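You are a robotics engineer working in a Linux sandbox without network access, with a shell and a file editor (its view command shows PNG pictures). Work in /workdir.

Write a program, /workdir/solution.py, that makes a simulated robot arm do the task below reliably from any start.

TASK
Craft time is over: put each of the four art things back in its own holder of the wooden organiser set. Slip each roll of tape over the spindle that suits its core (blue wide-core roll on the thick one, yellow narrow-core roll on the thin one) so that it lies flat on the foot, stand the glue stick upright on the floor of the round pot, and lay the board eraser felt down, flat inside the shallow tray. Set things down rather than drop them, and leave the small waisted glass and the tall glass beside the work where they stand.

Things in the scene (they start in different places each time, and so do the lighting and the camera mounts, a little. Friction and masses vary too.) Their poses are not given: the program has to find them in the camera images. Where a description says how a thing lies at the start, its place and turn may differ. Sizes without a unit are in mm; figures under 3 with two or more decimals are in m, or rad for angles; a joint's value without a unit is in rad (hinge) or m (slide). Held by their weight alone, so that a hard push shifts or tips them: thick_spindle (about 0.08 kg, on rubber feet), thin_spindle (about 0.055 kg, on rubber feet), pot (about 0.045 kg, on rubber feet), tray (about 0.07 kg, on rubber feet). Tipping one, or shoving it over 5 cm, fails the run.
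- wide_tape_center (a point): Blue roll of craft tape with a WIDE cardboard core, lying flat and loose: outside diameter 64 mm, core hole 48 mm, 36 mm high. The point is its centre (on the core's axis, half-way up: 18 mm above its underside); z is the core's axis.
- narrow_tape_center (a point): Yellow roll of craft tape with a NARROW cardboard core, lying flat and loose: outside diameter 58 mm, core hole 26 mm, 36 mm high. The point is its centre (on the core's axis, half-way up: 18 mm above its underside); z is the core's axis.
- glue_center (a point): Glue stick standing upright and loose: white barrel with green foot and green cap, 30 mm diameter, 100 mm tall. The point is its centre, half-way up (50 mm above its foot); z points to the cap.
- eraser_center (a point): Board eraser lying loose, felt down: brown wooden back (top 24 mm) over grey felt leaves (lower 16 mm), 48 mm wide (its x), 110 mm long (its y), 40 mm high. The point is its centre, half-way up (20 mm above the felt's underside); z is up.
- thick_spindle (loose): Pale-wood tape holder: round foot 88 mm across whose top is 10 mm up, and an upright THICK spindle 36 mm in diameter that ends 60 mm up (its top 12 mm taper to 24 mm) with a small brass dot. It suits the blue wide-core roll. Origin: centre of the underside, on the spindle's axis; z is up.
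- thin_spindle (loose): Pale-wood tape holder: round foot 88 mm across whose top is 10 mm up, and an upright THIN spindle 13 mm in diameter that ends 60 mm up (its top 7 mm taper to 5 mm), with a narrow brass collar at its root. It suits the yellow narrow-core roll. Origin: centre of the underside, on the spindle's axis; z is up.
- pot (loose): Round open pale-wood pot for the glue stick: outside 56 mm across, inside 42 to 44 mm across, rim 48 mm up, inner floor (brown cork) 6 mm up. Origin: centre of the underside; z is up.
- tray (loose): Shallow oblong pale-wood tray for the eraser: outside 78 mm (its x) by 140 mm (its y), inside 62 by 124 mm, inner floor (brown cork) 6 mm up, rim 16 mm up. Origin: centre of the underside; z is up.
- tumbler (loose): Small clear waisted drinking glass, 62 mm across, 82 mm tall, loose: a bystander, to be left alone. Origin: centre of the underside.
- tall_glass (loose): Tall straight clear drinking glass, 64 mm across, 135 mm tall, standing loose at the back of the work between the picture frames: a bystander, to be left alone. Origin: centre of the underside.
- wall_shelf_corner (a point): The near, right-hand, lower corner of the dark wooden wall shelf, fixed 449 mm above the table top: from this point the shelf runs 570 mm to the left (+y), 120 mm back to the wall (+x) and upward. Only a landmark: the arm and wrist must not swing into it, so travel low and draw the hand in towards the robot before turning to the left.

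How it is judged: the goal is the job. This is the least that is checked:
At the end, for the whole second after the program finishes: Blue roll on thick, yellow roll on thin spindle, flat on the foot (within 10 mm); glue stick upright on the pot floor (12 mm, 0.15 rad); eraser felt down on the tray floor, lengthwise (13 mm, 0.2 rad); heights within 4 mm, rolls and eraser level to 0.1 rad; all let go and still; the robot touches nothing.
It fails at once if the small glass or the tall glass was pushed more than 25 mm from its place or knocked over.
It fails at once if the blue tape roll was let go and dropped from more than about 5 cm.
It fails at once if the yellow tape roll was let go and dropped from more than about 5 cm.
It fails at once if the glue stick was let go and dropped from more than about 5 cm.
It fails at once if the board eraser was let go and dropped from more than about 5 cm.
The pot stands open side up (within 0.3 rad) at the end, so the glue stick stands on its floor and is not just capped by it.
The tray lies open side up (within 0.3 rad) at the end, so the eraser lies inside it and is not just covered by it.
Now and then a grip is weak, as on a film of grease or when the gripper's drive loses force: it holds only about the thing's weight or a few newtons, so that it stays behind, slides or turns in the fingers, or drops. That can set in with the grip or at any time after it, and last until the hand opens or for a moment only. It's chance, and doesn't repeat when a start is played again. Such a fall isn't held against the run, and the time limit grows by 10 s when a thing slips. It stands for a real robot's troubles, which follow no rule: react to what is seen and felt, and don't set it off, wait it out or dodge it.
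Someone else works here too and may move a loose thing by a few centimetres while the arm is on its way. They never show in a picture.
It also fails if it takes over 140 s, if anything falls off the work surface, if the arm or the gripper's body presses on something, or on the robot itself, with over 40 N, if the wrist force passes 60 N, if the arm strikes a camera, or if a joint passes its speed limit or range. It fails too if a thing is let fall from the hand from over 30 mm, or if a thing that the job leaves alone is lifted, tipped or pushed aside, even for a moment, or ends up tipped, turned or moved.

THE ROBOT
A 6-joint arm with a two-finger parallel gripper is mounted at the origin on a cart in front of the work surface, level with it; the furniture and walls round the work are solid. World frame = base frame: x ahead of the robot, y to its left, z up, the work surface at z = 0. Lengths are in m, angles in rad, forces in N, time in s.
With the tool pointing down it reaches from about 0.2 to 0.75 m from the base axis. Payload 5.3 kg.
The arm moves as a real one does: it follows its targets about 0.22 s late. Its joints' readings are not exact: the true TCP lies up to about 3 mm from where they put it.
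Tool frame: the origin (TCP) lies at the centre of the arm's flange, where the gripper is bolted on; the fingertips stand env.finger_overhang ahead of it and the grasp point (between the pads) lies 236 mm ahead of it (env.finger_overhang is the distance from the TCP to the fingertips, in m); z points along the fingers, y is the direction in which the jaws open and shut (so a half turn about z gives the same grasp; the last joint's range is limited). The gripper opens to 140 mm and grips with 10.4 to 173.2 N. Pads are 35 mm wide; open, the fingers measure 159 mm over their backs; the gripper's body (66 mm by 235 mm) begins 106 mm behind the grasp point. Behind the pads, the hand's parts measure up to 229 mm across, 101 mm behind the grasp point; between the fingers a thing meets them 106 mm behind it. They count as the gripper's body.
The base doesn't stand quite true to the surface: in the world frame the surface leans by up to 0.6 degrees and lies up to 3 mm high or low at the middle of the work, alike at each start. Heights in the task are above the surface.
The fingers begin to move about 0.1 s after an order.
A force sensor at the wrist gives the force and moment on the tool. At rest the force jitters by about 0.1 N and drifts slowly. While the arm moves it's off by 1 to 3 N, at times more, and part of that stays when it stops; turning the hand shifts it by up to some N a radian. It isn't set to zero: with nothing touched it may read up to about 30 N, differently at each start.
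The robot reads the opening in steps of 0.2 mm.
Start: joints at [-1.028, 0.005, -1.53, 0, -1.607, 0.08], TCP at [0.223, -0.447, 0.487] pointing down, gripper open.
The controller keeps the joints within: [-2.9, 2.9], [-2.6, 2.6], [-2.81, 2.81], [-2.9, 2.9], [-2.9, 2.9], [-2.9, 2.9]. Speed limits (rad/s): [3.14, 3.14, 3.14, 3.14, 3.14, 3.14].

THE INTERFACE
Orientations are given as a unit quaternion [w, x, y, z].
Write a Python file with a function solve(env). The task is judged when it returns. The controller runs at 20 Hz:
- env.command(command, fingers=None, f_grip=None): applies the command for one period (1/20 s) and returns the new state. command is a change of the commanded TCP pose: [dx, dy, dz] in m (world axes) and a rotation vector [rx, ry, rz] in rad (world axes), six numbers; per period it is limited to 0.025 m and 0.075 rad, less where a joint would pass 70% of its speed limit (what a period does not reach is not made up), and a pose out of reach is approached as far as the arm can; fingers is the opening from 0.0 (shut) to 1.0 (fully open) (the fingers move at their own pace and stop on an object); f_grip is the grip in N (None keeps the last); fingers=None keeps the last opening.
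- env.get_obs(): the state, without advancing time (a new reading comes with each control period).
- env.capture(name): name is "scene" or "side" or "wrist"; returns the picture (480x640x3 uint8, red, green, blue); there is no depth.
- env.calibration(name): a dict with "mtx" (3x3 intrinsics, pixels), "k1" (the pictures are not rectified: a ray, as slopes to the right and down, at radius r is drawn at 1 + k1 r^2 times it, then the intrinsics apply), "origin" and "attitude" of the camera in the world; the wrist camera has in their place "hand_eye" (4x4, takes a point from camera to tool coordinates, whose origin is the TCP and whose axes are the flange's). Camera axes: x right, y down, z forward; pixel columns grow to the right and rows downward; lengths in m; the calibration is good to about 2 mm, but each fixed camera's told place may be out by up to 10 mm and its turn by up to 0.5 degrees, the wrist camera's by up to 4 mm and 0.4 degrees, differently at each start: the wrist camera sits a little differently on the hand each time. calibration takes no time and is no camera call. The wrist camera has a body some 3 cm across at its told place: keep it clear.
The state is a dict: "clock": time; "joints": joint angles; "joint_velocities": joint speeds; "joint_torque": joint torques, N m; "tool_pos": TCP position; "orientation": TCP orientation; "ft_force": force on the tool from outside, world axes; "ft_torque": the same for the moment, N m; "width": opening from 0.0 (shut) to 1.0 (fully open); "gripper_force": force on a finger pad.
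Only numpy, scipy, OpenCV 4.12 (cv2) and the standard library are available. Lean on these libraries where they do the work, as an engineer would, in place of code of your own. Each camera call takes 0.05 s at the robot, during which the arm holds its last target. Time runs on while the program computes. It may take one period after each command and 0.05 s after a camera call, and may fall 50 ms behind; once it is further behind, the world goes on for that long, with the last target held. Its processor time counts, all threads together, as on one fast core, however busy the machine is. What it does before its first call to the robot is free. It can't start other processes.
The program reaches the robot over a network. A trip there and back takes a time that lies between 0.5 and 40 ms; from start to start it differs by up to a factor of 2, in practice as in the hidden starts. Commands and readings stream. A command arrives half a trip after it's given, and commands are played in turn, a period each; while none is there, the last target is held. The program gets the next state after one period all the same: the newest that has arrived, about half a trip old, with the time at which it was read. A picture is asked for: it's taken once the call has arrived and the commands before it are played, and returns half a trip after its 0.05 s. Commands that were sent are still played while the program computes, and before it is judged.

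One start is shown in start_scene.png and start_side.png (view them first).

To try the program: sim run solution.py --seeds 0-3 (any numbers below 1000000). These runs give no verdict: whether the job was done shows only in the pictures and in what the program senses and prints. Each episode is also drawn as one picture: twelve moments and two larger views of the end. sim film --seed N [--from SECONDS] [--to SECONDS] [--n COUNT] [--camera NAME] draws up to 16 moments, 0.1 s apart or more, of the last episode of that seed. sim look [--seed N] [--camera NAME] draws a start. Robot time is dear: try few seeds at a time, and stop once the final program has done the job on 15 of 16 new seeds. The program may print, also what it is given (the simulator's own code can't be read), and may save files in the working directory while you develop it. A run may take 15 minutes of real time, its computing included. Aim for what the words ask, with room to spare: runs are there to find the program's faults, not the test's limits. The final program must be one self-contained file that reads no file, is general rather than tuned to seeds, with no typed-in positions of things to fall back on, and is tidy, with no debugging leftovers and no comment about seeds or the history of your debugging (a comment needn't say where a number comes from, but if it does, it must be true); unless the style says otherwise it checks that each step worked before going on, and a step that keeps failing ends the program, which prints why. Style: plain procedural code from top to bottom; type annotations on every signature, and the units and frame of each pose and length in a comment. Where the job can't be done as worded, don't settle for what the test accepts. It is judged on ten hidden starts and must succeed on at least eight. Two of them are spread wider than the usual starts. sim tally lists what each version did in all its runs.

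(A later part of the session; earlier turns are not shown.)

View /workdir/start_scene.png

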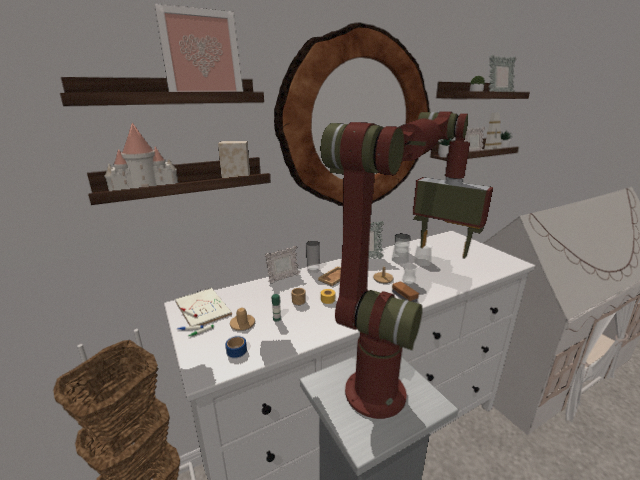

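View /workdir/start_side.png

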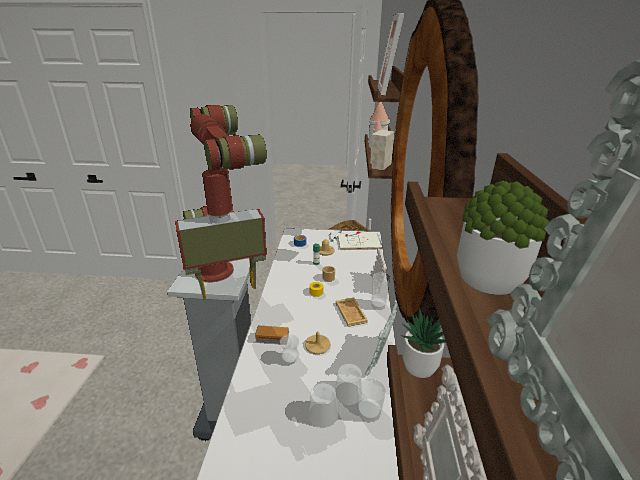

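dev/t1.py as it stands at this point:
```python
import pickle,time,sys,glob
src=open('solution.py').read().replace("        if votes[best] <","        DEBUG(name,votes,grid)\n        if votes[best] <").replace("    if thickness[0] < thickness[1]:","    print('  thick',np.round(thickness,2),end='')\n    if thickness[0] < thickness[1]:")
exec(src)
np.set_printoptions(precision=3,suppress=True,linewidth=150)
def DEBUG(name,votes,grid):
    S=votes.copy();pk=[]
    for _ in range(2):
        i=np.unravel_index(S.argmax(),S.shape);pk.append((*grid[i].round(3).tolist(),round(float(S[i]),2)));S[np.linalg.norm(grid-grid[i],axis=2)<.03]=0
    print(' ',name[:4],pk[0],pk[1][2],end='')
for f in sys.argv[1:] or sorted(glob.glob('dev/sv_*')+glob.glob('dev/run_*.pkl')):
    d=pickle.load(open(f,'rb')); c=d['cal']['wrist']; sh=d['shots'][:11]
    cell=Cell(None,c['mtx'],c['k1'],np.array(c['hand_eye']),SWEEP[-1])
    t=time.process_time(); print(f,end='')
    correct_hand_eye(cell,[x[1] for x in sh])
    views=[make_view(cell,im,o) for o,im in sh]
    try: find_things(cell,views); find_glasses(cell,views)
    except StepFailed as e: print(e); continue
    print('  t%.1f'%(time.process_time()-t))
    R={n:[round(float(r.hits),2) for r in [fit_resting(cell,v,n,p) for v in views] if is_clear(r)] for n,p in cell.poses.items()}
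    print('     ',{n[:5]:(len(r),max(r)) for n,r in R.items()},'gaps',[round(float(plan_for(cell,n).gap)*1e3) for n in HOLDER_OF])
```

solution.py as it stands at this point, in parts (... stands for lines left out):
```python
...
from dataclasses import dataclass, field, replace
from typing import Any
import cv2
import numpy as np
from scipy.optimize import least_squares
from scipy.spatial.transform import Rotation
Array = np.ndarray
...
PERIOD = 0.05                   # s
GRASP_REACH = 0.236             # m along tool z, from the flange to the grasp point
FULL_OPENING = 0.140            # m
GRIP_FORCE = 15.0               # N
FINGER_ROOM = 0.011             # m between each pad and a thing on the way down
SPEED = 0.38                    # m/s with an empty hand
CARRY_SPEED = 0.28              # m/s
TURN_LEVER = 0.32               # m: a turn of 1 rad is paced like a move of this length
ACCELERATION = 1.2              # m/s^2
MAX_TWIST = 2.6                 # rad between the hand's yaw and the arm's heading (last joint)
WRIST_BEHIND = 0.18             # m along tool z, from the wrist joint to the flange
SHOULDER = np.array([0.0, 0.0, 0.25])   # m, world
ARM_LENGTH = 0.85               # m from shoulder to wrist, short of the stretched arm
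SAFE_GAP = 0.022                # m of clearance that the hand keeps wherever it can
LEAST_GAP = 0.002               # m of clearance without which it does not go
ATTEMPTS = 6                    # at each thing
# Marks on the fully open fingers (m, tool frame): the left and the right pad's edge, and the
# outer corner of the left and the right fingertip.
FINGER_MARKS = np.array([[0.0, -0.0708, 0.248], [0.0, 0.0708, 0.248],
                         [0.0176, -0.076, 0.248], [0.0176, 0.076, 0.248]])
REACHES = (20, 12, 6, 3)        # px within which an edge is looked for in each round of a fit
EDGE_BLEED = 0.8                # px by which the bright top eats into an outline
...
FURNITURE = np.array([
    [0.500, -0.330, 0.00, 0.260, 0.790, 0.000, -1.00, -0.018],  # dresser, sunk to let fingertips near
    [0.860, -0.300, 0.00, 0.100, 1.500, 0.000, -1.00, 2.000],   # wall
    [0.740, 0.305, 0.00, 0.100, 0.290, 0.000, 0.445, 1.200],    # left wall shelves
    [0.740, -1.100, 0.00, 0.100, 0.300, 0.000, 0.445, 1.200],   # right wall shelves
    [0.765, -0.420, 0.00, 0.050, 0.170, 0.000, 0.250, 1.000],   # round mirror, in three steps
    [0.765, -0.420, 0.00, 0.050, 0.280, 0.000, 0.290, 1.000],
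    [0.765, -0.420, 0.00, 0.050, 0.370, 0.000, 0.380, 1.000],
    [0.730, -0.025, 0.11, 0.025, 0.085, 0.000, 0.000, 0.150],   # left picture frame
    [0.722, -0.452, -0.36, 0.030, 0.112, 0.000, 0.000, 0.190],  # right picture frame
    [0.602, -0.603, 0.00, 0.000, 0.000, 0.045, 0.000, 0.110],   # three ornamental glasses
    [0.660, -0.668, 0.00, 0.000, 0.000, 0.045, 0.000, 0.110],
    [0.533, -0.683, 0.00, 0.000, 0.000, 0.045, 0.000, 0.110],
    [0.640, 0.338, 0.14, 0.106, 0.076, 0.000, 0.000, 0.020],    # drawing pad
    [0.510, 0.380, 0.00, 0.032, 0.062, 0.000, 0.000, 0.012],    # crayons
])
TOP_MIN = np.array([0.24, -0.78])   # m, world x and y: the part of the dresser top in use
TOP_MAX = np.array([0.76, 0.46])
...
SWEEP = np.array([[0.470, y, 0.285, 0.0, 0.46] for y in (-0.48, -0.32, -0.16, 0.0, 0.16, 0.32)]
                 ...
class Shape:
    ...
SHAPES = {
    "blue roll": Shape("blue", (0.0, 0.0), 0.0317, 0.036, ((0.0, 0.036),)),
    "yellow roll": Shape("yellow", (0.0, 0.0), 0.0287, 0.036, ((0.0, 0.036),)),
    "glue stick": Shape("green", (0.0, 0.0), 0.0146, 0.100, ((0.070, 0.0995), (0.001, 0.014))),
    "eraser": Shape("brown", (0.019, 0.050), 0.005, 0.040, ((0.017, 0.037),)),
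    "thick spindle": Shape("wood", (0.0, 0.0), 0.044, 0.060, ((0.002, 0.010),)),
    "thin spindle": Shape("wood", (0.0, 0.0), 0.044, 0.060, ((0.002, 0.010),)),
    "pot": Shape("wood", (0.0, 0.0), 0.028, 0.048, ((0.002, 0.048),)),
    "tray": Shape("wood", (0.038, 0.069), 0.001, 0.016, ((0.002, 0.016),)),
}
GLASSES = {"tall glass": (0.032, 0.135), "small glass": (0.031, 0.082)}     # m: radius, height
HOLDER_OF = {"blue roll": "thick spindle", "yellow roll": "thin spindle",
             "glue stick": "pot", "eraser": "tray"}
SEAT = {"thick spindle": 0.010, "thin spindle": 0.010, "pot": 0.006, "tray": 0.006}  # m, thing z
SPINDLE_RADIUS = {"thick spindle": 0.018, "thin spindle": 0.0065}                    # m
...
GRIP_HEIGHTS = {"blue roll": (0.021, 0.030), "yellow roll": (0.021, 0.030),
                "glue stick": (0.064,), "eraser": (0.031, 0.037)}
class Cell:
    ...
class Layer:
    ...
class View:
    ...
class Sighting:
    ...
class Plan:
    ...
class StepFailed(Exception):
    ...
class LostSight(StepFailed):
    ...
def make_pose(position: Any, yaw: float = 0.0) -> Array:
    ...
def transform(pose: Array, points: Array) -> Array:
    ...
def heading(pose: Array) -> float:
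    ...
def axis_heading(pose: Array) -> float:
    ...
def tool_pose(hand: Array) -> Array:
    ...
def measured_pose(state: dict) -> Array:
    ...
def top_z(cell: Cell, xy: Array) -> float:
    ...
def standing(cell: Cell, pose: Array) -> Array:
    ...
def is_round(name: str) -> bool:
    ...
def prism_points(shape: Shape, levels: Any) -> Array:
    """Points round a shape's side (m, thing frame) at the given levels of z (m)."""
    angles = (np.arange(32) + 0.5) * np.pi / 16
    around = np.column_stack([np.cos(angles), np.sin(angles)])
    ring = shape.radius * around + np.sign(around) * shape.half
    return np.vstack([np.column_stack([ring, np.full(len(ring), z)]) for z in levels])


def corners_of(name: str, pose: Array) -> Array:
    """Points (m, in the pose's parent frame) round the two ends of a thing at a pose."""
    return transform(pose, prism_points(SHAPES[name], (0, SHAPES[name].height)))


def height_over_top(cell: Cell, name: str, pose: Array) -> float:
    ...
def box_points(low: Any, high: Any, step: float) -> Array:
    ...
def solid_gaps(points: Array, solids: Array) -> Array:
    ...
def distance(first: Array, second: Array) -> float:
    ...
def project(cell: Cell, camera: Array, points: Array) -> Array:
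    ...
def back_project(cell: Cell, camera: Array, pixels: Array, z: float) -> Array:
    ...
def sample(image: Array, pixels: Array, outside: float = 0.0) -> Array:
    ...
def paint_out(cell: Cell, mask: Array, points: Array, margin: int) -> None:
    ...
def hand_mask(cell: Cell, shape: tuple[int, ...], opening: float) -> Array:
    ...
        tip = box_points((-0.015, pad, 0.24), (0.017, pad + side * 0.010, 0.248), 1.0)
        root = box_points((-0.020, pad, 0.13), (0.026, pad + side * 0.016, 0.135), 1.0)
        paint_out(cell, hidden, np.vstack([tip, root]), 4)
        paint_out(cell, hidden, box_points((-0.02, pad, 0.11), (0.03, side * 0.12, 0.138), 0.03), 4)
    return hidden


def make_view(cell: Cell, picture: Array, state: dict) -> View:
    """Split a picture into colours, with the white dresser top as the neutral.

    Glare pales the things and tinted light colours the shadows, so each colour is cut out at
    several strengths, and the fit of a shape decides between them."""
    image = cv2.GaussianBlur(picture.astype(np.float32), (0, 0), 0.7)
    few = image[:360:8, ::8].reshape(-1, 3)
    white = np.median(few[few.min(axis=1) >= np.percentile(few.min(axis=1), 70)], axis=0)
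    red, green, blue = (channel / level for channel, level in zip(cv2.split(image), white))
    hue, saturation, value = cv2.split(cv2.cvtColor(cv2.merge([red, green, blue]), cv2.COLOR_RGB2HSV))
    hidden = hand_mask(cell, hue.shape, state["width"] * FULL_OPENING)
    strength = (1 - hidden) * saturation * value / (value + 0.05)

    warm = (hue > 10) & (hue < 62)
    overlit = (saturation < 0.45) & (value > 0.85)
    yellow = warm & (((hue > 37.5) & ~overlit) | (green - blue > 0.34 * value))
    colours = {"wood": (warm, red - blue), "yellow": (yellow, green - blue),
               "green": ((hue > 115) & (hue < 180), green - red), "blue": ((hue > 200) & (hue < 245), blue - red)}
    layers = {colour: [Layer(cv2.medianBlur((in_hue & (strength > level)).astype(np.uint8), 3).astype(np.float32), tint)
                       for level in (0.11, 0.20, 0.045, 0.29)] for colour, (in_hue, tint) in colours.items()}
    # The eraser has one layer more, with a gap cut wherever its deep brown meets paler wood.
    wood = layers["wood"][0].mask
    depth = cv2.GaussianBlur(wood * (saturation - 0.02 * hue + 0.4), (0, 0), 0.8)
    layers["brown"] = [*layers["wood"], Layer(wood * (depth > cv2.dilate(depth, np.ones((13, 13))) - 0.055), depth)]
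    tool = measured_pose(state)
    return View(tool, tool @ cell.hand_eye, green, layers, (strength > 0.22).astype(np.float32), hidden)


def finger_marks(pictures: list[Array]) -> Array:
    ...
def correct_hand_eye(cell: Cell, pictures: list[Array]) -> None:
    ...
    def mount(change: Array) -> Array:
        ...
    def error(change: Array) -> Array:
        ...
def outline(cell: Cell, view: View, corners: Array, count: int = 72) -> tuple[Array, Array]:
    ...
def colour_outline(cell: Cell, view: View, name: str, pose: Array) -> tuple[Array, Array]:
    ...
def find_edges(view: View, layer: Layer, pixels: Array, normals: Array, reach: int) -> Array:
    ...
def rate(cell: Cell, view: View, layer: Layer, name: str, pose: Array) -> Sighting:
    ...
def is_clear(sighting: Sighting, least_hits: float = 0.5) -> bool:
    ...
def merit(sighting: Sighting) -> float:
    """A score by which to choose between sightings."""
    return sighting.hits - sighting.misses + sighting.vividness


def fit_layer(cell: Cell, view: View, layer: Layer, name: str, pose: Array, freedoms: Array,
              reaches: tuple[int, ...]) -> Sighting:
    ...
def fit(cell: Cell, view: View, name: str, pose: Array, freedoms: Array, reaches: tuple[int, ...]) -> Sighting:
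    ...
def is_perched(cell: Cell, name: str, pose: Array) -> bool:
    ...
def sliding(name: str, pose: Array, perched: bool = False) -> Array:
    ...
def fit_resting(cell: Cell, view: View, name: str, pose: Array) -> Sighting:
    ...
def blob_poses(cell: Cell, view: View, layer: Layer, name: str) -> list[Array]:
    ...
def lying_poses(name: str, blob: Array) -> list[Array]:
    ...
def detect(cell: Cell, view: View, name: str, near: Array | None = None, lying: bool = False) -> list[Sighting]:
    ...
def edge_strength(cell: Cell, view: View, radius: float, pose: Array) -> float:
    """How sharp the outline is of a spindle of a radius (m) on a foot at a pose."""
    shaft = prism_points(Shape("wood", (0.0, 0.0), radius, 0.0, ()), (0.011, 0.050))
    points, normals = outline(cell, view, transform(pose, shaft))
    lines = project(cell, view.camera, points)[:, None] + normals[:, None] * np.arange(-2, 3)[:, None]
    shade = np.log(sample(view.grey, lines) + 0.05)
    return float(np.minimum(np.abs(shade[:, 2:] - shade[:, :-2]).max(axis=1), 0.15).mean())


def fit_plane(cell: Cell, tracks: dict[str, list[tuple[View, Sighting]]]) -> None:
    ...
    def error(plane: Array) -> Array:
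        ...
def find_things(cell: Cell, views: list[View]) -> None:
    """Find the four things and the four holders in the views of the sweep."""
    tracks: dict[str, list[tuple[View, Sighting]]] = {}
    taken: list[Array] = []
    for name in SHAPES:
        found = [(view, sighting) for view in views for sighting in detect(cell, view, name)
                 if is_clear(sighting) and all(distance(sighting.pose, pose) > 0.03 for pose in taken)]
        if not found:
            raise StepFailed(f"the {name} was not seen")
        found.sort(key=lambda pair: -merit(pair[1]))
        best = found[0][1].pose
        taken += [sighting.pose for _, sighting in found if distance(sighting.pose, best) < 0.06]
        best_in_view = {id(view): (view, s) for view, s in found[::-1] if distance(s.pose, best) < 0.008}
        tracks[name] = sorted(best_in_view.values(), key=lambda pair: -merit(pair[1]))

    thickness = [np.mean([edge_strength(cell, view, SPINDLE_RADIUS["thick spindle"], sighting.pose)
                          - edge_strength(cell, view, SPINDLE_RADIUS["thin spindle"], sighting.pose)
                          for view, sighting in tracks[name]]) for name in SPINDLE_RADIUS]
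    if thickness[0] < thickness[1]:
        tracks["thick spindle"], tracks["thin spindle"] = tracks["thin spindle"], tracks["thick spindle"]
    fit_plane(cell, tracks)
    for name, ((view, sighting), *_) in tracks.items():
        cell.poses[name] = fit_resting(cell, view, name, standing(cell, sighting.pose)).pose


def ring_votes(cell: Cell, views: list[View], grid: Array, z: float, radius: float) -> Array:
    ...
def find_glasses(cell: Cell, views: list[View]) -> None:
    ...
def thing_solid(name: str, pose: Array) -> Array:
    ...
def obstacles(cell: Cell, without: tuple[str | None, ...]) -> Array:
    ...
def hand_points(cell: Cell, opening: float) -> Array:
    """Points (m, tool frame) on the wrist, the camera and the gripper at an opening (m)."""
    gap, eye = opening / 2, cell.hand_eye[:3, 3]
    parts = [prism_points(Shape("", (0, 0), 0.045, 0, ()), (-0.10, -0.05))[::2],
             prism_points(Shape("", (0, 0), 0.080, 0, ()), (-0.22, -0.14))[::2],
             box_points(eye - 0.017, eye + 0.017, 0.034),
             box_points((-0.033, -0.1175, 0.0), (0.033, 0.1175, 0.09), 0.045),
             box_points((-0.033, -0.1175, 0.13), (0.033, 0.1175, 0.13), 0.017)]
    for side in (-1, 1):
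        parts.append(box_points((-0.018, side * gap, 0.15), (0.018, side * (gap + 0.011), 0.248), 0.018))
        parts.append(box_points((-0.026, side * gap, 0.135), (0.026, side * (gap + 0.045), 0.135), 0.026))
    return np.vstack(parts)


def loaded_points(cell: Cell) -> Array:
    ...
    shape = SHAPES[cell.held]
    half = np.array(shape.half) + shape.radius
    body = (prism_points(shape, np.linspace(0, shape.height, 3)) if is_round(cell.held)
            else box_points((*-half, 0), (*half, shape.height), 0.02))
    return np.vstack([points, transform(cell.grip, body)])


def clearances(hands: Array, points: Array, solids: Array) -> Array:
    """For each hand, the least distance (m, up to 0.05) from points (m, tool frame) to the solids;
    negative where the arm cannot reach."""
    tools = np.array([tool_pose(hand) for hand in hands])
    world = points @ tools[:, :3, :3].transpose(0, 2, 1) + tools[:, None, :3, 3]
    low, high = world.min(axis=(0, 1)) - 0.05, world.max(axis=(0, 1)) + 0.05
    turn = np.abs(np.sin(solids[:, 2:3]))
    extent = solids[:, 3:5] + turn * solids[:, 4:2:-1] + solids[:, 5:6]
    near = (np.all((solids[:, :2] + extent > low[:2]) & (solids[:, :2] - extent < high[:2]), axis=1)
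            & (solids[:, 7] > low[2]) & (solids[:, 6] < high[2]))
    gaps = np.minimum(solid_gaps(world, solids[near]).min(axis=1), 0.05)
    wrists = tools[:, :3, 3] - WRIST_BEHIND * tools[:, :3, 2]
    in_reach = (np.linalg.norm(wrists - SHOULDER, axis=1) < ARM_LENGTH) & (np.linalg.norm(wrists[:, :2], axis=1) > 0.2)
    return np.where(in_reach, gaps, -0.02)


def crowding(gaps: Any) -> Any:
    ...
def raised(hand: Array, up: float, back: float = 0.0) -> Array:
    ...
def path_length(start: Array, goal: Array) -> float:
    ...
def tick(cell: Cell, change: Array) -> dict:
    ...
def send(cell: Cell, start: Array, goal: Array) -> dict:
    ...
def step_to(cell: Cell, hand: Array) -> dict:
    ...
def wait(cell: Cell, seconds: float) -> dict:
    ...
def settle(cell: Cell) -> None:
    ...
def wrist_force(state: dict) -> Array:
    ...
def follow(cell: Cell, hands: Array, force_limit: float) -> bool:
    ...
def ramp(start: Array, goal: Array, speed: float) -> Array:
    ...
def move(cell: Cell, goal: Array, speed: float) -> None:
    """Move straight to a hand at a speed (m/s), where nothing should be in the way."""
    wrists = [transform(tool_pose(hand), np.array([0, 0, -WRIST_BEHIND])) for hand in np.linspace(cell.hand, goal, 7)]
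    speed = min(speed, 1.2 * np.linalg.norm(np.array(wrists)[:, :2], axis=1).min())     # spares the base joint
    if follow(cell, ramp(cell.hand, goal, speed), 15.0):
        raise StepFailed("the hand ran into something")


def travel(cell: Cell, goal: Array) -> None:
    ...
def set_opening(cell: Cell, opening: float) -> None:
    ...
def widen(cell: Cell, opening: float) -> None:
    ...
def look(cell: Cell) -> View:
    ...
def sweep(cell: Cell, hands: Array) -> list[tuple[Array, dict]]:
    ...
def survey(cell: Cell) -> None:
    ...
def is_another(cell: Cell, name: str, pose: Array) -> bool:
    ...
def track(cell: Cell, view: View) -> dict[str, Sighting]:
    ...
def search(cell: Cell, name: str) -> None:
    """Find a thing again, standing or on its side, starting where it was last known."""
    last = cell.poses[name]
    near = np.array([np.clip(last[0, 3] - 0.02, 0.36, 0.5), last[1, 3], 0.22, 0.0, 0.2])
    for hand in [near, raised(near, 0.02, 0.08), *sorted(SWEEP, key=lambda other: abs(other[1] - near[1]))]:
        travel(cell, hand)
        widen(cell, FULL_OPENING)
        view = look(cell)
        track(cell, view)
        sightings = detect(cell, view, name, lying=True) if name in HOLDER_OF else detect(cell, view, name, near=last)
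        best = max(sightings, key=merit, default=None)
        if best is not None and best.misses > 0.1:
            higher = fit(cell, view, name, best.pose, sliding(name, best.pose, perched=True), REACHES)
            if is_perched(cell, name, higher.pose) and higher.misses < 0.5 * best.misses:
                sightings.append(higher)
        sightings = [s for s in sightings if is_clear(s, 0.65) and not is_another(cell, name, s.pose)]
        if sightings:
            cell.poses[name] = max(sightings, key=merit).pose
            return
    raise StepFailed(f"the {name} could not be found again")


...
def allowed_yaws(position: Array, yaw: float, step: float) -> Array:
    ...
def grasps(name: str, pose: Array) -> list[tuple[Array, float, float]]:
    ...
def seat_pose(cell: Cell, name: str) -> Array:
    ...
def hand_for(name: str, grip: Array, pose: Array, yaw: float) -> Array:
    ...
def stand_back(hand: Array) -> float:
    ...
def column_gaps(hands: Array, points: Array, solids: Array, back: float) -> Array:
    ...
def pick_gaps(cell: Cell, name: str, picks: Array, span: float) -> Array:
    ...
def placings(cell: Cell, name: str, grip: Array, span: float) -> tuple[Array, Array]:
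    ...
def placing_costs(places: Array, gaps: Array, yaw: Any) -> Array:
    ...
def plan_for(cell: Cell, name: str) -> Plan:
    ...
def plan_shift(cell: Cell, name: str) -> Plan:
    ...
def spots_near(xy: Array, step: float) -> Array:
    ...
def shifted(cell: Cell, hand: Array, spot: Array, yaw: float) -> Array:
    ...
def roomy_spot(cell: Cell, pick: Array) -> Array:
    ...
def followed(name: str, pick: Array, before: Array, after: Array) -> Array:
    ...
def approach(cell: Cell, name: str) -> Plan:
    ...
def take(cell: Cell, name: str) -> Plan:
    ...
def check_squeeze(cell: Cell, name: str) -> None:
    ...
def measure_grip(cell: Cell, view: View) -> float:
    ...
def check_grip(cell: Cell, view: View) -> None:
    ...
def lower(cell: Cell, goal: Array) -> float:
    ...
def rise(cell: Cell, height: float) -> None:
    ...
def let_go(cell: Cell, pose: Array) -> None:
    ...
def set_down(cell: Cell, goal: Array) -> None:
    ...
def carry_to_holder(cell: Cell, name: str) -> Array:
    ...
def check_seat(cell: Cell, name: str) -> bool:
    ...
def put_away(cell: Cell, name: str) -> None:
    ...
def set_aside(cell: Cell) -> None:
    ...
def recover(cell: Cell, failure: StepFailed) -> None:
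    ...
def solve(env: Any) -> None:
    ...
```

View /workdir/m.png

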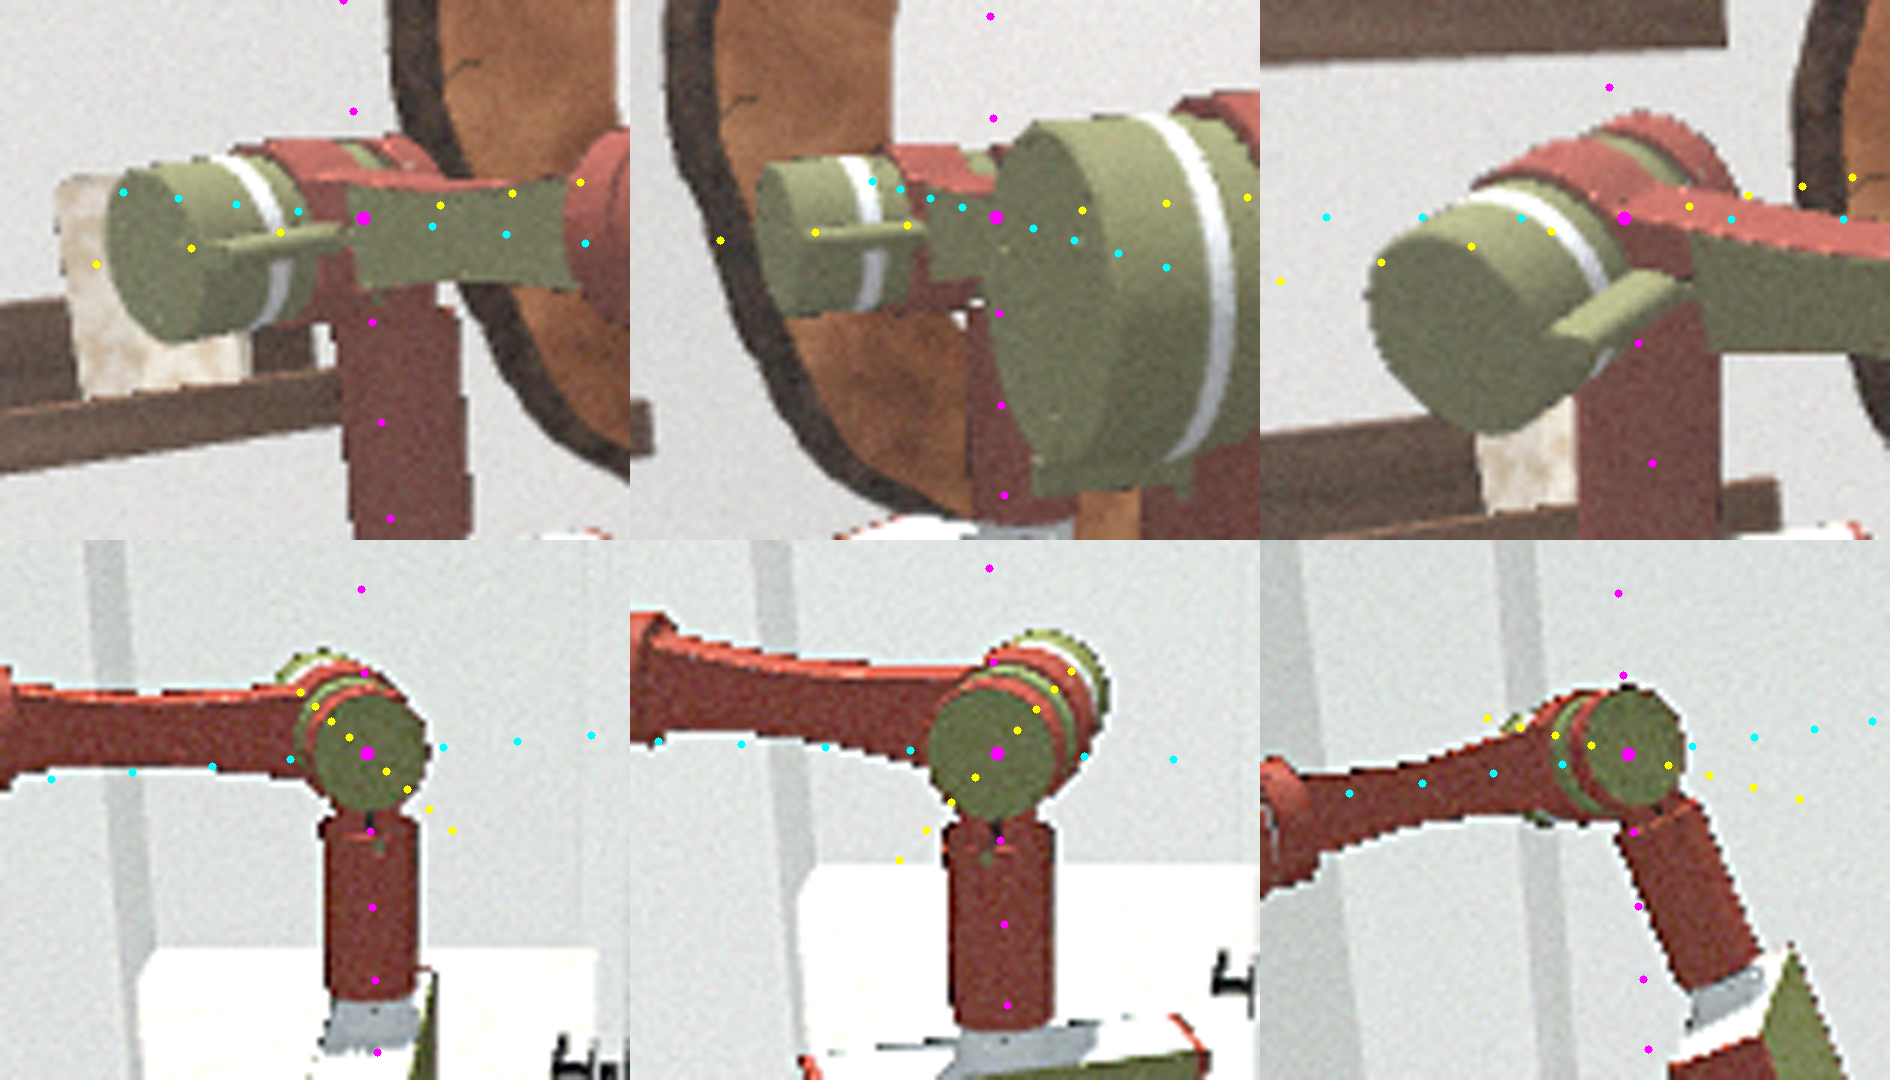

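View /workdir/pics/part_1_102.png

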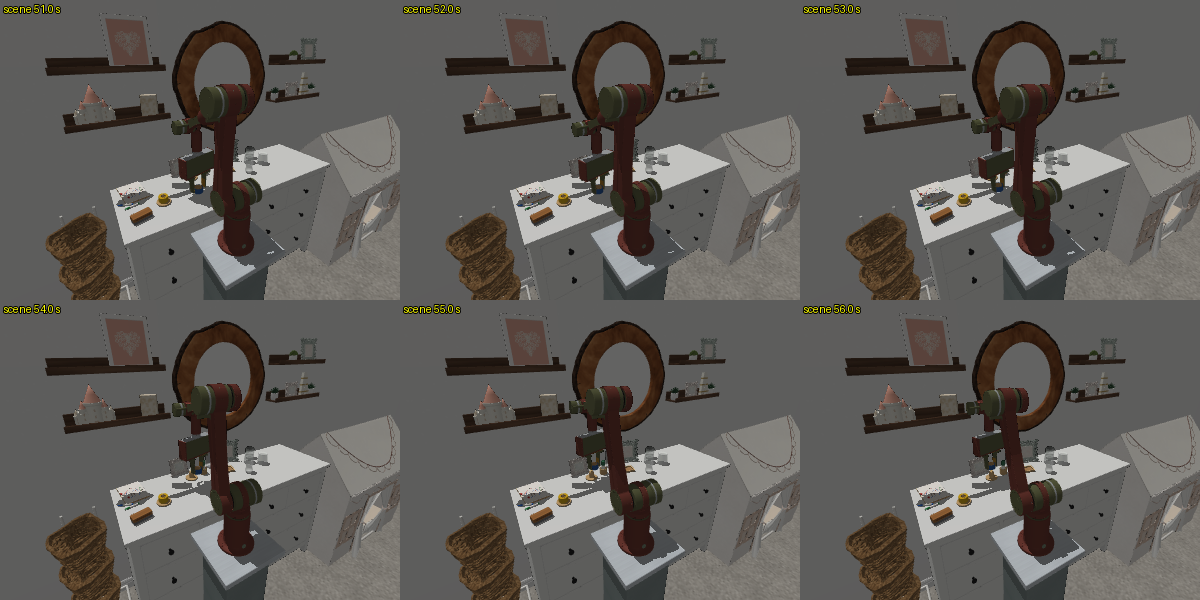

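```bash
cd /workdir; python3 - <<'E'
exec(open('dev/ed.py').read())
rep('''ARM_LENGTH = 0.85               # m from shoulder to wrist, short of the stretched arm
''','''UPPER_ARM, FOREARM = 0.40, 0.50         # m
ARM_OFFSET = 0.04               # m by which the wrist lies to the right of the arm's plane
''')
rep('''    parts = [prism_points(Shape("", (0, 0), 0.045, 0, ()), (-0.10, -0.05))[::2],
             prism_points(Shape("", (0, 0), 0.080, 0, ()), (-0.22, -0.14))[::2],
''','''    parts = [cylinder_points(0.04, (-0.13, -0.08, -0.03)),
''')
rep('''"""Points (m, tool frame) on the wrist, the camera''','''"""Points (m, tool frame) on the last link, the camera''')
rep('''def corners_of(''','''def cylinder_points(radius: float, levels: Any) -> Array:
    """Points (m) on rings of a radius (m) round the z axis at the given levels of z (m)."""
    return prism_points(Shape("", (0.0, 0.0), radius, 0.0, ()), levels)[::2]


def corners_of(''')
rep('''    shaft = prism_points(Shape("wood", (0.0, 0.0), radius, 0.0, ()), (0.011, 0.050))
    points, normals = outline(cell, view, transform(pose, shaft))''','''    points, normals = outline(cell, view, transform(pose, cylinder_points(radius, (0.011, 0.050))))''')
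rep('''def clearances(''','''def wrist_poses(tools: Array) -> Array:
    """For poses of the tool, poses at the wrist joint whose z is that joint's axis, to the arm's left."""
    wrists = tools[:, :3, 3] - WRIST_BEHIND * tools[:, :3, 2]
    out, up = np.linalg.norm(wrists[:, :2], axis=1), wrists[:, 2] - SHOULDER[2]
    reach = np.hypot(out, up)
    bend = np.arccos(np.clip((FOREARM ** 2 + reach ** 2 - UPPER_ARM ** 2) / (2 * FOREARM * reach), -1, 1))
    slope, bearing = np.arctan2(up, out) - bend, np.arctan2(wrists[:, 1], wrists[:, 0]) + ARM_OFFSET / out
    forearms = np.column_stack([np.cos(slope) * np.cos(bearing), np.cos(slope) * np.sin(bearing), np.sin(slope)])
    axes = np.cross(forearms, tools[:, :3, 2])
    axes /= np.linalg.norm(axes, axis=1, keepdims=True)
    poses = tools.copy()
    poses[:, :3] = np.stack([forearms, np.cross(axes, forearms), axes, wrists], axis=2)
    return poses


def clearances(''')
rep('''    """For each hand, the least distance (m, up to 0.05) from points (m, tool frame) to the solids;
    negative where the arm cannot reach."""''','''    """For each hand, the least distance (m, up to 0.05) to the solids from points (m, tool frame) and
    from the wrist's motor; negative where the arm cannot reach."""''')
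rep('''    world = points @ tools[:, :3, :3].transpose(0, 2, 1) + tools[:, None, :3, 3]
''','''    wrists, motor = wrist_poses(tools), cylinder_points(0.052, np.linspace(-0.04, 0.15, 6))
    world = np.hstack([part @ poses[:, :3, :3].transpose(0, 2, 1) + poses[:, None, :3, 3]
                       for part, poses in ((points, tools), (motor, wrists))])
''')
rep('''    wrists = tools[:, :3, 3] - WRIST_BEHIND * tools[:, :3, 2]
    in_reach = (np.linalg.norm(wrists - SHOULDER, axis=1) < ARM_LENGTH) & (np.linalg.norm(wrists[:, :2], axis=1) > 0.2)
    return np.where(in_reach, gaps, -0.02)''','''    stretched = np.linalg.norm(wrists[:, :3, 3] - SHOULDER, axis=1) > UPPER_ARM + FOREARM - 0.05
    folded = np.linalg.norm(wrists[:, :2, 3], axis=1) < 0.2
    return np.where(stretched | folded, -0.02, gaps)''')
rep('''    wrists = [transform(tool_pose(hand), np.array([0, 0, -WRIST_BEHIND])) for hand in np.linspace(cell.hand, goal, 7)]
    speed = min(speed, 1.2 * np.linalg.norm(np.array(wrists)[:, :2], axis=1).min())     # spares the base joint''','''    wrists = wrist_poses(np.array([tool_pose(hand) for hand in np.linspace(cell.hand, goal, 7)]))
    speed = min(speed, 1.2 * np.linalg.norm(wrists[:, :2, 3], axis=1).min())    # spares the base joint''')
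i=s.index("    warm = (hue > 10)"); j=s.index("    tool = measured_pose(state)\n    return View")
s=s[:i]+'''    hues = {"wood": (10, 62, red - blue), "green": (115, 180, green - red), "blue": (200, 245, blue - red)}
    layers = {colour: [Layer(despeckled((hue > low) & (hue < high) & (strength > level)), tint)
                       for level in (0.11, 0.20, 0.045, 0.29)] for colour, (low, high, tint) in hues.items()}
    # The yellow roll and the eraser pass for wood, and have a layer more that parts them from it.
    wood, yellowness = layers["wood"][0].mask, green - blue
    yellow = cv2.GaussianBlur(layers["wood"][1].mask * np.minimum(hue, 40), (0, 0), 0.5)
    layers["yellow"] = [*(Layer(layer.mask, yellowness) for layer in layers["wood"]),
                        Layer(standing_out(wood, yellow, 3.5), yellowness)]
    brown = cv2.GaussianBlur(wood * (saturation - 0.02 * hue + 0.4), (0, 0), 0.8)
    layers["brown"] = [*layers["wood"], Layer(standing_out(wood, brown, 0.055), brown)]
'''+s[j:]
rep('''def make_view(''','''def despeckled(mask: Array) -> Array:
    """A true-or-false image as zeros and ones, without lone pixels."""
    return cv2.medianBlur(mask.astype(np.uint8), 3).astype(np.float32)


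def standing_out(mask: Array, score: Array, step: float) -> Array:
    """A mask with a gap cut round every patch that scores a step higher than its surroundings."""
    return despeckled((mask > 0) & (score > cv2.dilate(score, np.ones((13, 13))) - step))


def make_view(''')
rep('''    """A score by which to choose between sightings."""
    return sighting.hits - sighting.misses + sighting.vividness''','''    """A score by which to choose between fits of one thing."""
    return sighting.hits - sighting.misses


def likeness(sighting: Sighting) -> float:
    """A score by which to choose between places where a thing might be."""
    return merit(sighting) + 2 * sighting.vividness''')
rep("found.sort(key=lambda pair: -merit(pair[1]))","found.sort(key=lambda pair: -likeness(pair[1]))")
rep("cell.poses[name] = max(sightings, key=merit).pose","cell.poses[name] = max(sightings, key=likeness).pose")
save()
E
cat > dev/t5.py <<'E'
import pickle,glob
exec(open('solution.py').read())
np.set_printoptions(precision=2,suppress=True,linewidth=170)
E=[]
for f in glob.glob('dev/run_*.pkl'):
    d=pickle.load(open(f,'rb')); L=d['log'][::10]
    W=wrist_poses(np.array([measured_pose(l) for l in L])); q=np.array([l['joints'] for l in L])
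    for sg in (1,-1):
        ax=(Rotation.from_euler('ZYZ',np.c_[q[:,0],q[:,1]-q[:,2],sg*q[:,3]])).apply([0,1,0])
        E.append(np.degrees(np.arccos(np.clip((ax*W[:,:3,2]).sum(1),-1,1))).max())
    if 'he' not in d: continue
    c=d['cal']['wrist']; cell=Cell(None,c['mtx'],c['k1'],d['he'],None,d['plane']); out=[]
    for i,(n,p) in d.get('seats',{}).items():
        o,im=d['shots'][i]; r=fit_resting(cell,make_view(cell,im,o),n,p); out.append('%s %.2f/%.2f/%.2f %.1f'%(n[:3],r.hits,r.merged,r.misses,1e3*distance(r.pose,p)))
    g=[]
    for i,(n,G) in d.get('grips',{}).items():
        o,im=d['shots'][i]; v=make_view(cell,im,o); r=fit(cell,v,n,v.tool@G,np.eye(6),()); g.append(r.misses/max(r.hits,.01))
    print(f,out,'worst miss ratio %.2f'%max(g), 'joints',np.abs(q).max(0))
print(np.array(E).reshape(-1,2).max(0))
E
python3 dev/t5.py; python3 dev/t1.py
```

```text
dev/run_5.pkl ['glu 1.00/0.00/0.00 1.4', 'yel 0.90/0.08/0.01 1.5', 'blu 1.00/0.00/0.00 1.4', 'era 1.00/0.00/0.00 0.7'] worst miss ratio 0.04 joints [1.03 0.56 2.09 0.38 1.65 1.49]
dev/run_105.pkl ['yel 1.00/0.00/0.00 1.5', 'glu 1.00/0.00/0.00 2.0', 'blu 1.00/0.00/0.00 1.4', 'era 0.99/0.00/0.01 1.2'] worst miss ratio 0.02 joints [1.03 0.56 2.09 0.38 1.66 2.36]
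dev/run_104.pkl ['glu 1.00/0.00/0.00 2.7', 'yel 0.99/0.01/0.00 1.4', 'blu 1.00/0.00/0.00 2.2', 'era 1.00/0.00/0.00 1.9'] worst miss ratio 0.09 joints [1.03 0.57 2.43 0.38 1.66 1.32]
dev/run_7.pkl ['glu 1.00/0.00/0.00 1.7', 'yel 0.99/0.00/0.01 1.4', 'blu 1.00/0.00/0.00 1.2', 'era 0.96/0.00/0.04 2.2'] worst miss ratio 0.00 joints [1.03 0.65 2.57 0.44 1.66 2.52]
dev/run_4.pkl ['blu 1.00/0.00/0.00 0.9', 'yel 0.89/0.00/0.11 1.5', 'glu 1.00/0.00/0.00 2.0', 'era 0.99/0.00/0.01 0.4'] worst miss ratio 0.11 joints [1.09 0.69 2.51 0.48 1.66 1.1 ]
dev/run_2.pkl ['yel 1.00/0.00/0.00 1.1', 'glu 1.00/0.00/0.00 1.9', 'blu 1.00/0.00/0.00 1.1', 'era 1.00/0.00/0.00 1.2'] worst miss ratio 0.16 joints [1.03 0.57 2.28 0.48 1.66 1.44]
dev/run_10.pkl ['blu 1.00/0.00/0.00 0.9', 'yel 1.00/0.00/0.00 1.2', 'era 1.00/0.00/0.00 1.8', 'glu 1.00/0.00/0.00 2.2'] worst miss ratio 0.02 joints [1.03 0.57 2.28 0.44 1.66 1.11]
dev/run_101.pkl ['glu 1.00/0.00/0.00 1.5', 'yel 1.00/0.00/0.00 2.0', 'blu 1.00/0.00/0.00 1.3', 'era 1.00/0.00/0.00 0.9'] worst miss ratio 0.02 joints [1.03 0.56 2.28 0.38 1.66 0.99]
dev/run_1.pkl ['blu 1.00/0.00/0.00 1.9', 'yel 0.97/0.00/0.03 1.0', 'glu 0.99/0.00/0.01 2.7', 'era 0.83/0.00/0.17 1.3'] worst miss ratio 0.06 joints [1.03 0.6  2.12 0.38 1.66 1.33]
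dev/run_3.pkl ['blu 1.00/0.00/0.00 1.4', 'yel 1.00/0.00/0.00 1.1', 'glu 1.00/0.00/0.00 0.9', 'era 0.97/0.00/0.03 0.9'] worst miss ratio 0.03 joints [1.03 0.56 2.05 0.38 1.66 1.38]
dev/run_107.pkl ['yel 0.60/0.39/0.01 2.1', 'glu 1.00/0.00/0.00 2.0', 'era 1.00/0.00/0.00 0.7', 'blu 1.00/0.00/0.00 1.4'] worst miss ratio 0.00 joints [1.03 0.61 2.26 0.38 1.66 2.03]
dev/run_106.pkl ['blu 1.00/0.00/0.00 1.2', 'glu 1.00/0.00/0.00 0.7'] worst miss ratio 0.44 joints [1.13 0.64 2.   0.38 1.66 1.14]
dev/run_8.pkl ['yel 0.96/0.03/0.01 1.5', 'blu 1.00/0.00/0.00 1.6', 'glu 1.00/0.00/0.00 1.7', 'era 0.94/0.00/0.06 2.4'] worst miss ratio 0.09 joints [1.19 1.23 2.15 0.67 2.29 2.73]
dev/run_100.pkl ['glu 1.00/0.00/0.00 1.4', 'yel 0.92/0.00/0.08 2.3', 'blu 1.00/0.00/0.00 0.9', 'era 0.99/0.00/0.01 0.5'] worst miss ratio 0.02 joints [1.03 0.56 2.02 0.38 1.66 1.43]
dev/run_103.pkl ['yel 0.89/0.01/0.10 2.3', 'glu 1.00/0.00/0.00 1.6', 'blu 1.00/0.00/0.00 0.9', 'era 0.79/0.00/0.21 0.5'] worst miss ratio 0.41 joints [1.03 0.56 2.06 0.38 1.66 1.29]
dev/run_6.pkl ['yel 0.88/0.10/0.03 1.3', 'glu 1.00/0.00/0.00 1.9', 'blu 1.00/0.00/0.00 0.9', 'era 1.00/0.00/0.00 1.1'] worst miss ratio 0.00 joints [1.03 0.58 2.02 0.38 1.66 0.99]
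dev/run_0.pkl ['yel 1.00/0.00/0.00 0.8', 'blu 1.00/0.00/0.00 1.4', 'glu 1.00/0.00/0.00 1.8', 'era 1.00/0.00/0.00 1.7'] worst miss ratio 5.25 joints [1.03 0.65 2.51 0.45 1.66 1.02]
dev/run_9.pkl ['blu 1.00/0.00/0.00 1.6', 'glu 0.82/0.00/0.18 3.8', 'yel 0.99/0.00/0.01 1.4', 'era 0.79/0.00/0.00 1.5'] worst miss ratio 0.38 joints [1.03 0.56 2.49 0.96 1.66 2.22]
[  3.08 109.37]
dev/run_0.pkl  thick [-0.09  0.07]  tall (0.635, -0.113, 0.85) 0.46  smal (0.392, -0.581, 0.86) 0.33  t6.2
      {'blue ': (7, 1.0), 'yello': (7, 1.0), 'glue ': (3, 1.0), 'erase': (6, 1.0), 'thick': (6, 1.0), 'thin ': (5, 1.0), 'pot': (4, 1.0), 'tray': (4, 1.0)} gaps [25, 27, 40, 13]
dev/run_1.pkl  thick [ 0.06 -0.08]  tall (0.709, -0.176, 0.98) 0.39  smal (0.306, -0.546, 0.69) 0.51  t4.7
      {'blue ': (5, 1.0), 'yello': (5, 1.0), 'glue ': (4, 1.0), 'erase': (2, 1.0), 'thick': (7, 1.0), 'thin ': (3, 1.0), 'pot': (5, 1.0), 'tray': (4, 1.0)} gaps [26, 25, 47, 31]
dev/run_10.pkl  thick [-0.11  0.08]  tall (0.639, -0.066, 0.86) 0.47  smal (0.424, -0.544, 0.87) 0.31  t5.4
      {'blue ': (4, 1.0), 'yello': (5, 1.0), 'glue ': (3, 1.0), 'erase': (3, 1.0), 'thick': (4, 1.0), 'thin ': (6, 1.0), 'pot': (5, 1.0), 'tray': (5, 1.0)} gaps [19, 25, 24, 27]
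dev/run_100.pkl  thick [ 0.08 -0.11]  tall (0.711, -0.167, 0.96) 0.49  smal (0.481, -0.545, 0.82) 0.36  t4.9
      {'blue ': (3, 1.0), 'yello': (5, 1.0), 'glue ': (2, 1.0), 'erase': (7, 1.0), 'thick': (3, 1.0), 'thin ': (4, 1.0), 'pot': (4, 1.0), 'tray': (5, 1.0)} gaps [25, 26, 46, 10]
dev/run_101.pkl  thick [ 0.09 -0.11]  tall (0.675, -0.159, 0.82) 0.48  smal (0.446, -0.53, 0.93) 0.39  t5.2
      {'blue ': (6, 1.0), 'yello': (6, 1.0), 'glue ': (4, 1.0), 'erase': (5, 1.0), 'thick': (4, 1.0), 'thin ': (5, 1.0), 'pot': (3, 1.0), 'tray': (6, 1.0)} gaps [22, 25, 27, 17]
dev/run_103.pkl  thick [-0.12  0.09]  tall (0.719, -0.181, 0.98) 0.51  smal (0.462, -0.548, 0.87) 0.36  t5.0
      {'blue ': (5, 1.0), 'yello': (5, 1.0), 'glue ': (4, 1.0), 'erase': (3, 1.0), 'thick': (5, 1.0), 'thin ': (4, 1.0), 'pot': (4, 1.0), 'tray': (7, 1.0)} gaps [26, 26, 21, 34]
dev/run_104.pkl  thick [-0.11  0.09]  tall (0.682, -0.198, 0.87) 0.45  smal (0.405, -0.518, 0.9) 0.47  t4.6
      {'blue ': (6, 1.0), 'yello': (6, 1.0), 'glue ': (4, 1.0), 'erase': (5, 1.0), 'thick': (4, 1.0), 'thin ': (4, 1.0), 'pot': (4, 1.0), 'tray': (5, 1.0)} gaps [23, 22, 34, 36]
dev/run_105.pkl  thick [-0.12  0.06]  tall (0.714, -0.18, 1.0) 0.49  smal (0.441, -0.51, 0.95) 0.3  t3.8
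      {'blue ': (5, 1.0), 'yello': (5, 1.0), 'glue ': (4, 1.0), 'erase': (3, 1.0), 'thick': (4, 1.0), 'thin ': (4, 1.0), 'pot': (4, 1.0), 'tray': (5, 1.0)} gaps [22, 26, 39, 34]
dev/run_106.pkl  thick [-0.1   0.06]  tall (0.716, -0.18, 1.1) 0.42  smal (0.435, -0.509, 0.9) 0.41  t3.5
      {'blue ': (4, 1.0), 'yello': (3, 1.0), 'glue ': (7, 1.0), 'erase': (5, 1.0), 'thick': (3, 1.0), 'thin ': (6, 1.0), 'pot': (5, 1.0), 'tray': (5, 1.0)} gaps [22, 25, 23, 33]
dev/run_107.pkl  thick [ 0.1 -0.1]  tall (0.682, -0.192, 0.92) 0.34  smal (0.575, -0.495, 0.81) 0.29  t3.1
      {'blue ': (2, 1.0), 'yello': (5, 1.0), 'glue ': (4, 1.0), 'erase': (5, 1.0), 'thick': (4, 1.0), 'thin ': (5, 1.0), 'pot': (3, 1.0), 'tray': (3, 1.0)} gaps [22, 21, 40, 33]
dev/run_2.pkl  thick [ 0.08 -0.11]  tall (0.715, -0.171, 0.98) 0.31  smal (0.309, -0.434, 0.65) 0.38  t3.7
      {'blue ': (5, 1.0), 'yello': (6, 1.0), 'glue ': (5, 1.0), 'erase': (3, 1.0), 'thick': (5, 1.0), 'thin ': (2, 1.0), 'pot': (4, 1.0), 'tray': (3, 1.0)} gaps [24, 25, 22, 36]
dev/run_3.pkl  thick [-0.12  0.05]  tall (0.691, -0.18, 0.92) 0.51  smal (0.421, -0.535, 0.94) 0.3  t4.7
      {'blue ': (5, 1.0), 'yello': (6, 1.0), 'glue ': (2, 1.0), 'erase': (3, 1.0), 'thick': (4, 1.0), 'thin ': (5, 1.0), 'pot': (5, 1.0), 'tray': (7, 1.0)} gaps [25, 25, 47, 35]
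dev/run_4.pkl  thick [-0.11  0.08]  tall (0.628, -0.052, 0.82) 0.4  smal (0.488, -0.562, 0.89) 0.32  t5.8
      {'blue ': (5, 1.0), 'yello': (5, 1.0), 'glue ': (2, 1.0), 'erase': (6, 1.0), 'thick': (4, 1.0), 'thin ': (7, 1.0), 'pot': (5, 1.0), 'tray': (4, 1.0)} gaps [25, 26, 27, 25]
dev/run_5.pkl  thick [-0.11  0.08]  tall (0.719, -0.182, 1.05) 0.42  smal (0.399, -0.544, 0.89) 0.33  t4.3
      {'blue ': (2, 1.0), 'yello': (5, 1.0), 'glue ': (2, 1.0), 'erase': (4, 1.0), 'thick': (4, 1.0), 'thin ': (4, 1.0), 'pot': (4, 1.0), 'tray': (4, 1.0)} gaps [23, 26, 50, 36]
dev/run_6.pkl  thick [-0.11  0.07]  tall (0.685, -0.172, 0.92) 0.44  smal (0.41, -0.534, 0.9) 0.33  t3.8
      {'blue ': (5, 1.0), 'yello': (6, 1.0), 'glue ': (2, 1.0), 'erase': (4, 1.0), 'thick': (4, 1.0), 'thin ': (6, 1.0), 'pot': (5, 1.0), 'tray': (5, 1.0)} gaps [24, 27, 45, 32]
dev/run_7.pkl  thick [ 0.07 -0.12]  tall (0.704, -0.188, 0.94) 0.49  smal (0.414, -0.511, 0.89) 0.35  t4.0
      {'blue ': (6, 1.0), 'yello': (6, 1.0), 'glue ': (3, 1.0), 'erase': (2, 1.0), 'thick': (4, 1.0), 'thin ': (5, 1.0), 'pot': (7, 1.0), 'tray': (5, 1.0)} gaps [17, 16, 29, 30]
dev/run_8.pkl  thick [-0.11  0.07]  tall (0.722, -0.175, 1.03) 0.35  smal (0.582, -0.465, 0.85) 0.34  t3.8
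      {'blue ': (6, 1.0), 'yello': (6, 1.0), 'glue ': (3, 1.0), 'erase': (2, 1.0), 'thick': (4, 1.0), 'thin ': (3, 1.0), 'pot': (4, 1.0), 'tray': (5, 1.0)} gaps [19, 25, 50, 27]
dev/run_9.pkl  thick [-0.09  0.04]  tall (0.715, -0.178, 1.0) 0.54  smal (0.438, -0.502, 0.97) 0.35  t4.7
      {'blue ': (5, 1.0), 'yello': (6, 1.0), 'glue ': (2, 1.0), 'erase': (5, 1.0), 'thick': (7, 1.0), 'thin ': (4, 1.0), 'pot': (5, 1.0), 'tray': (3, 1.0)} gaps [27, 24, 35, 18]
dev/sv_10.pkl  thick [ 0.07 -0.1 ]  tall (0.639, -0.065, 0.85) 0.39  smal (0.422, -0.545, 0.87) 0.3  t4.9
      {'blue ': (5, 1.0), 'yello': (5, 1.0), 'glue ': (5, 1.0), 'erase': (4, 1.0), 'thick': (4, 1.0), 'thin ': (6, 1.0), 'pot': (5, 1.0), 'tray': (6, 1.0)} gaps [16, 25, 24, 28]
dev/sv_11.pkl  thick [-0.11  0.06]  tall (0.714, -0.196, 0.9) 0.45  smal (0.416, -0.502, 0.93) 0.3  t5.2
      {'blue ': (5, 1.0), 'yello': (7, 1.0), 'glue ': (5, 1.0), 'erase': (1, 0.99), 'thick': (4, 1.0), 'thin ': (5, 1.0), 'pot': (5, 1.0), 'tray': (4, 1.0)} gaps [20, 22, 29, 29]
dev/sv_16.pkl  thick [-0.12  0.09]  tall (0.698, -0.263, 0.82) 0.46  smal (0.401, -0.579, 0.85) 0.43  t4.7
      {'blue ': (6, 1.0), 'yello': (3, 1.0), 'glue ': (2, 1.0), 'erase': (5, 1.0), 'thick': (4, 1.0), 'thin ': (4, 1.0), 'pot': (4, 1.0), 'tray': (4, 1.0)} gaps [24, 23, 50, 16]
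dev/sv_20.pkl  thick [-0.08  0.06]  tall (0.714, -0.18, 0.88) 0.38  smal (0.42, -0.549, 0.88) 0.32  t4.7
      {'blue ': (2, 1.0), 'yello': (6, 1.0), 'glue ': (4, 1.0), 'erase': (5, 1.0), 'thick': (6, 1.0), 'thin ': (5, 1.0), 'pot': (6, 1.0), 'tray': (4, 1.0)} gaps [24, 23, 23, 33]
dev/sv_23.pkl  thick [ 0.05 -0.07]  tall (0.645, -0.069, 0.84) 0.5  smal (0.455, -0.516, 0.83) 0.38  t5.0
      {'blue ': (4, 1.0), 'yello': (5, 1.0), 'glue ': (4, 1.0), 'erase': (6, 1.0), 'thick': (5, 1.0), 'thin ': (5, 1.0), 'pot': (4, 1.0), 'tray': (4, 1.0)} gaps [22, 13, 20, 21]
dev/sv_25.pkl  thick [-0.08  0.06]  tall (0.716, -0.194, 0.91) 0.39  smal (0.318, -0.605, 0.59) 0.35  t5.1
      {'blue ': (7, 1.0), 'yello': (1, 0.93), 'glue ': (5, 1.0), 'erase': (3, 1.0), 'thick': (3, 1.0), 'thin ': (4, 1.0), 'pot': (6, 1.0), 'tray': (5, 1.0)} gaps [24, 25, 36, 31]
```

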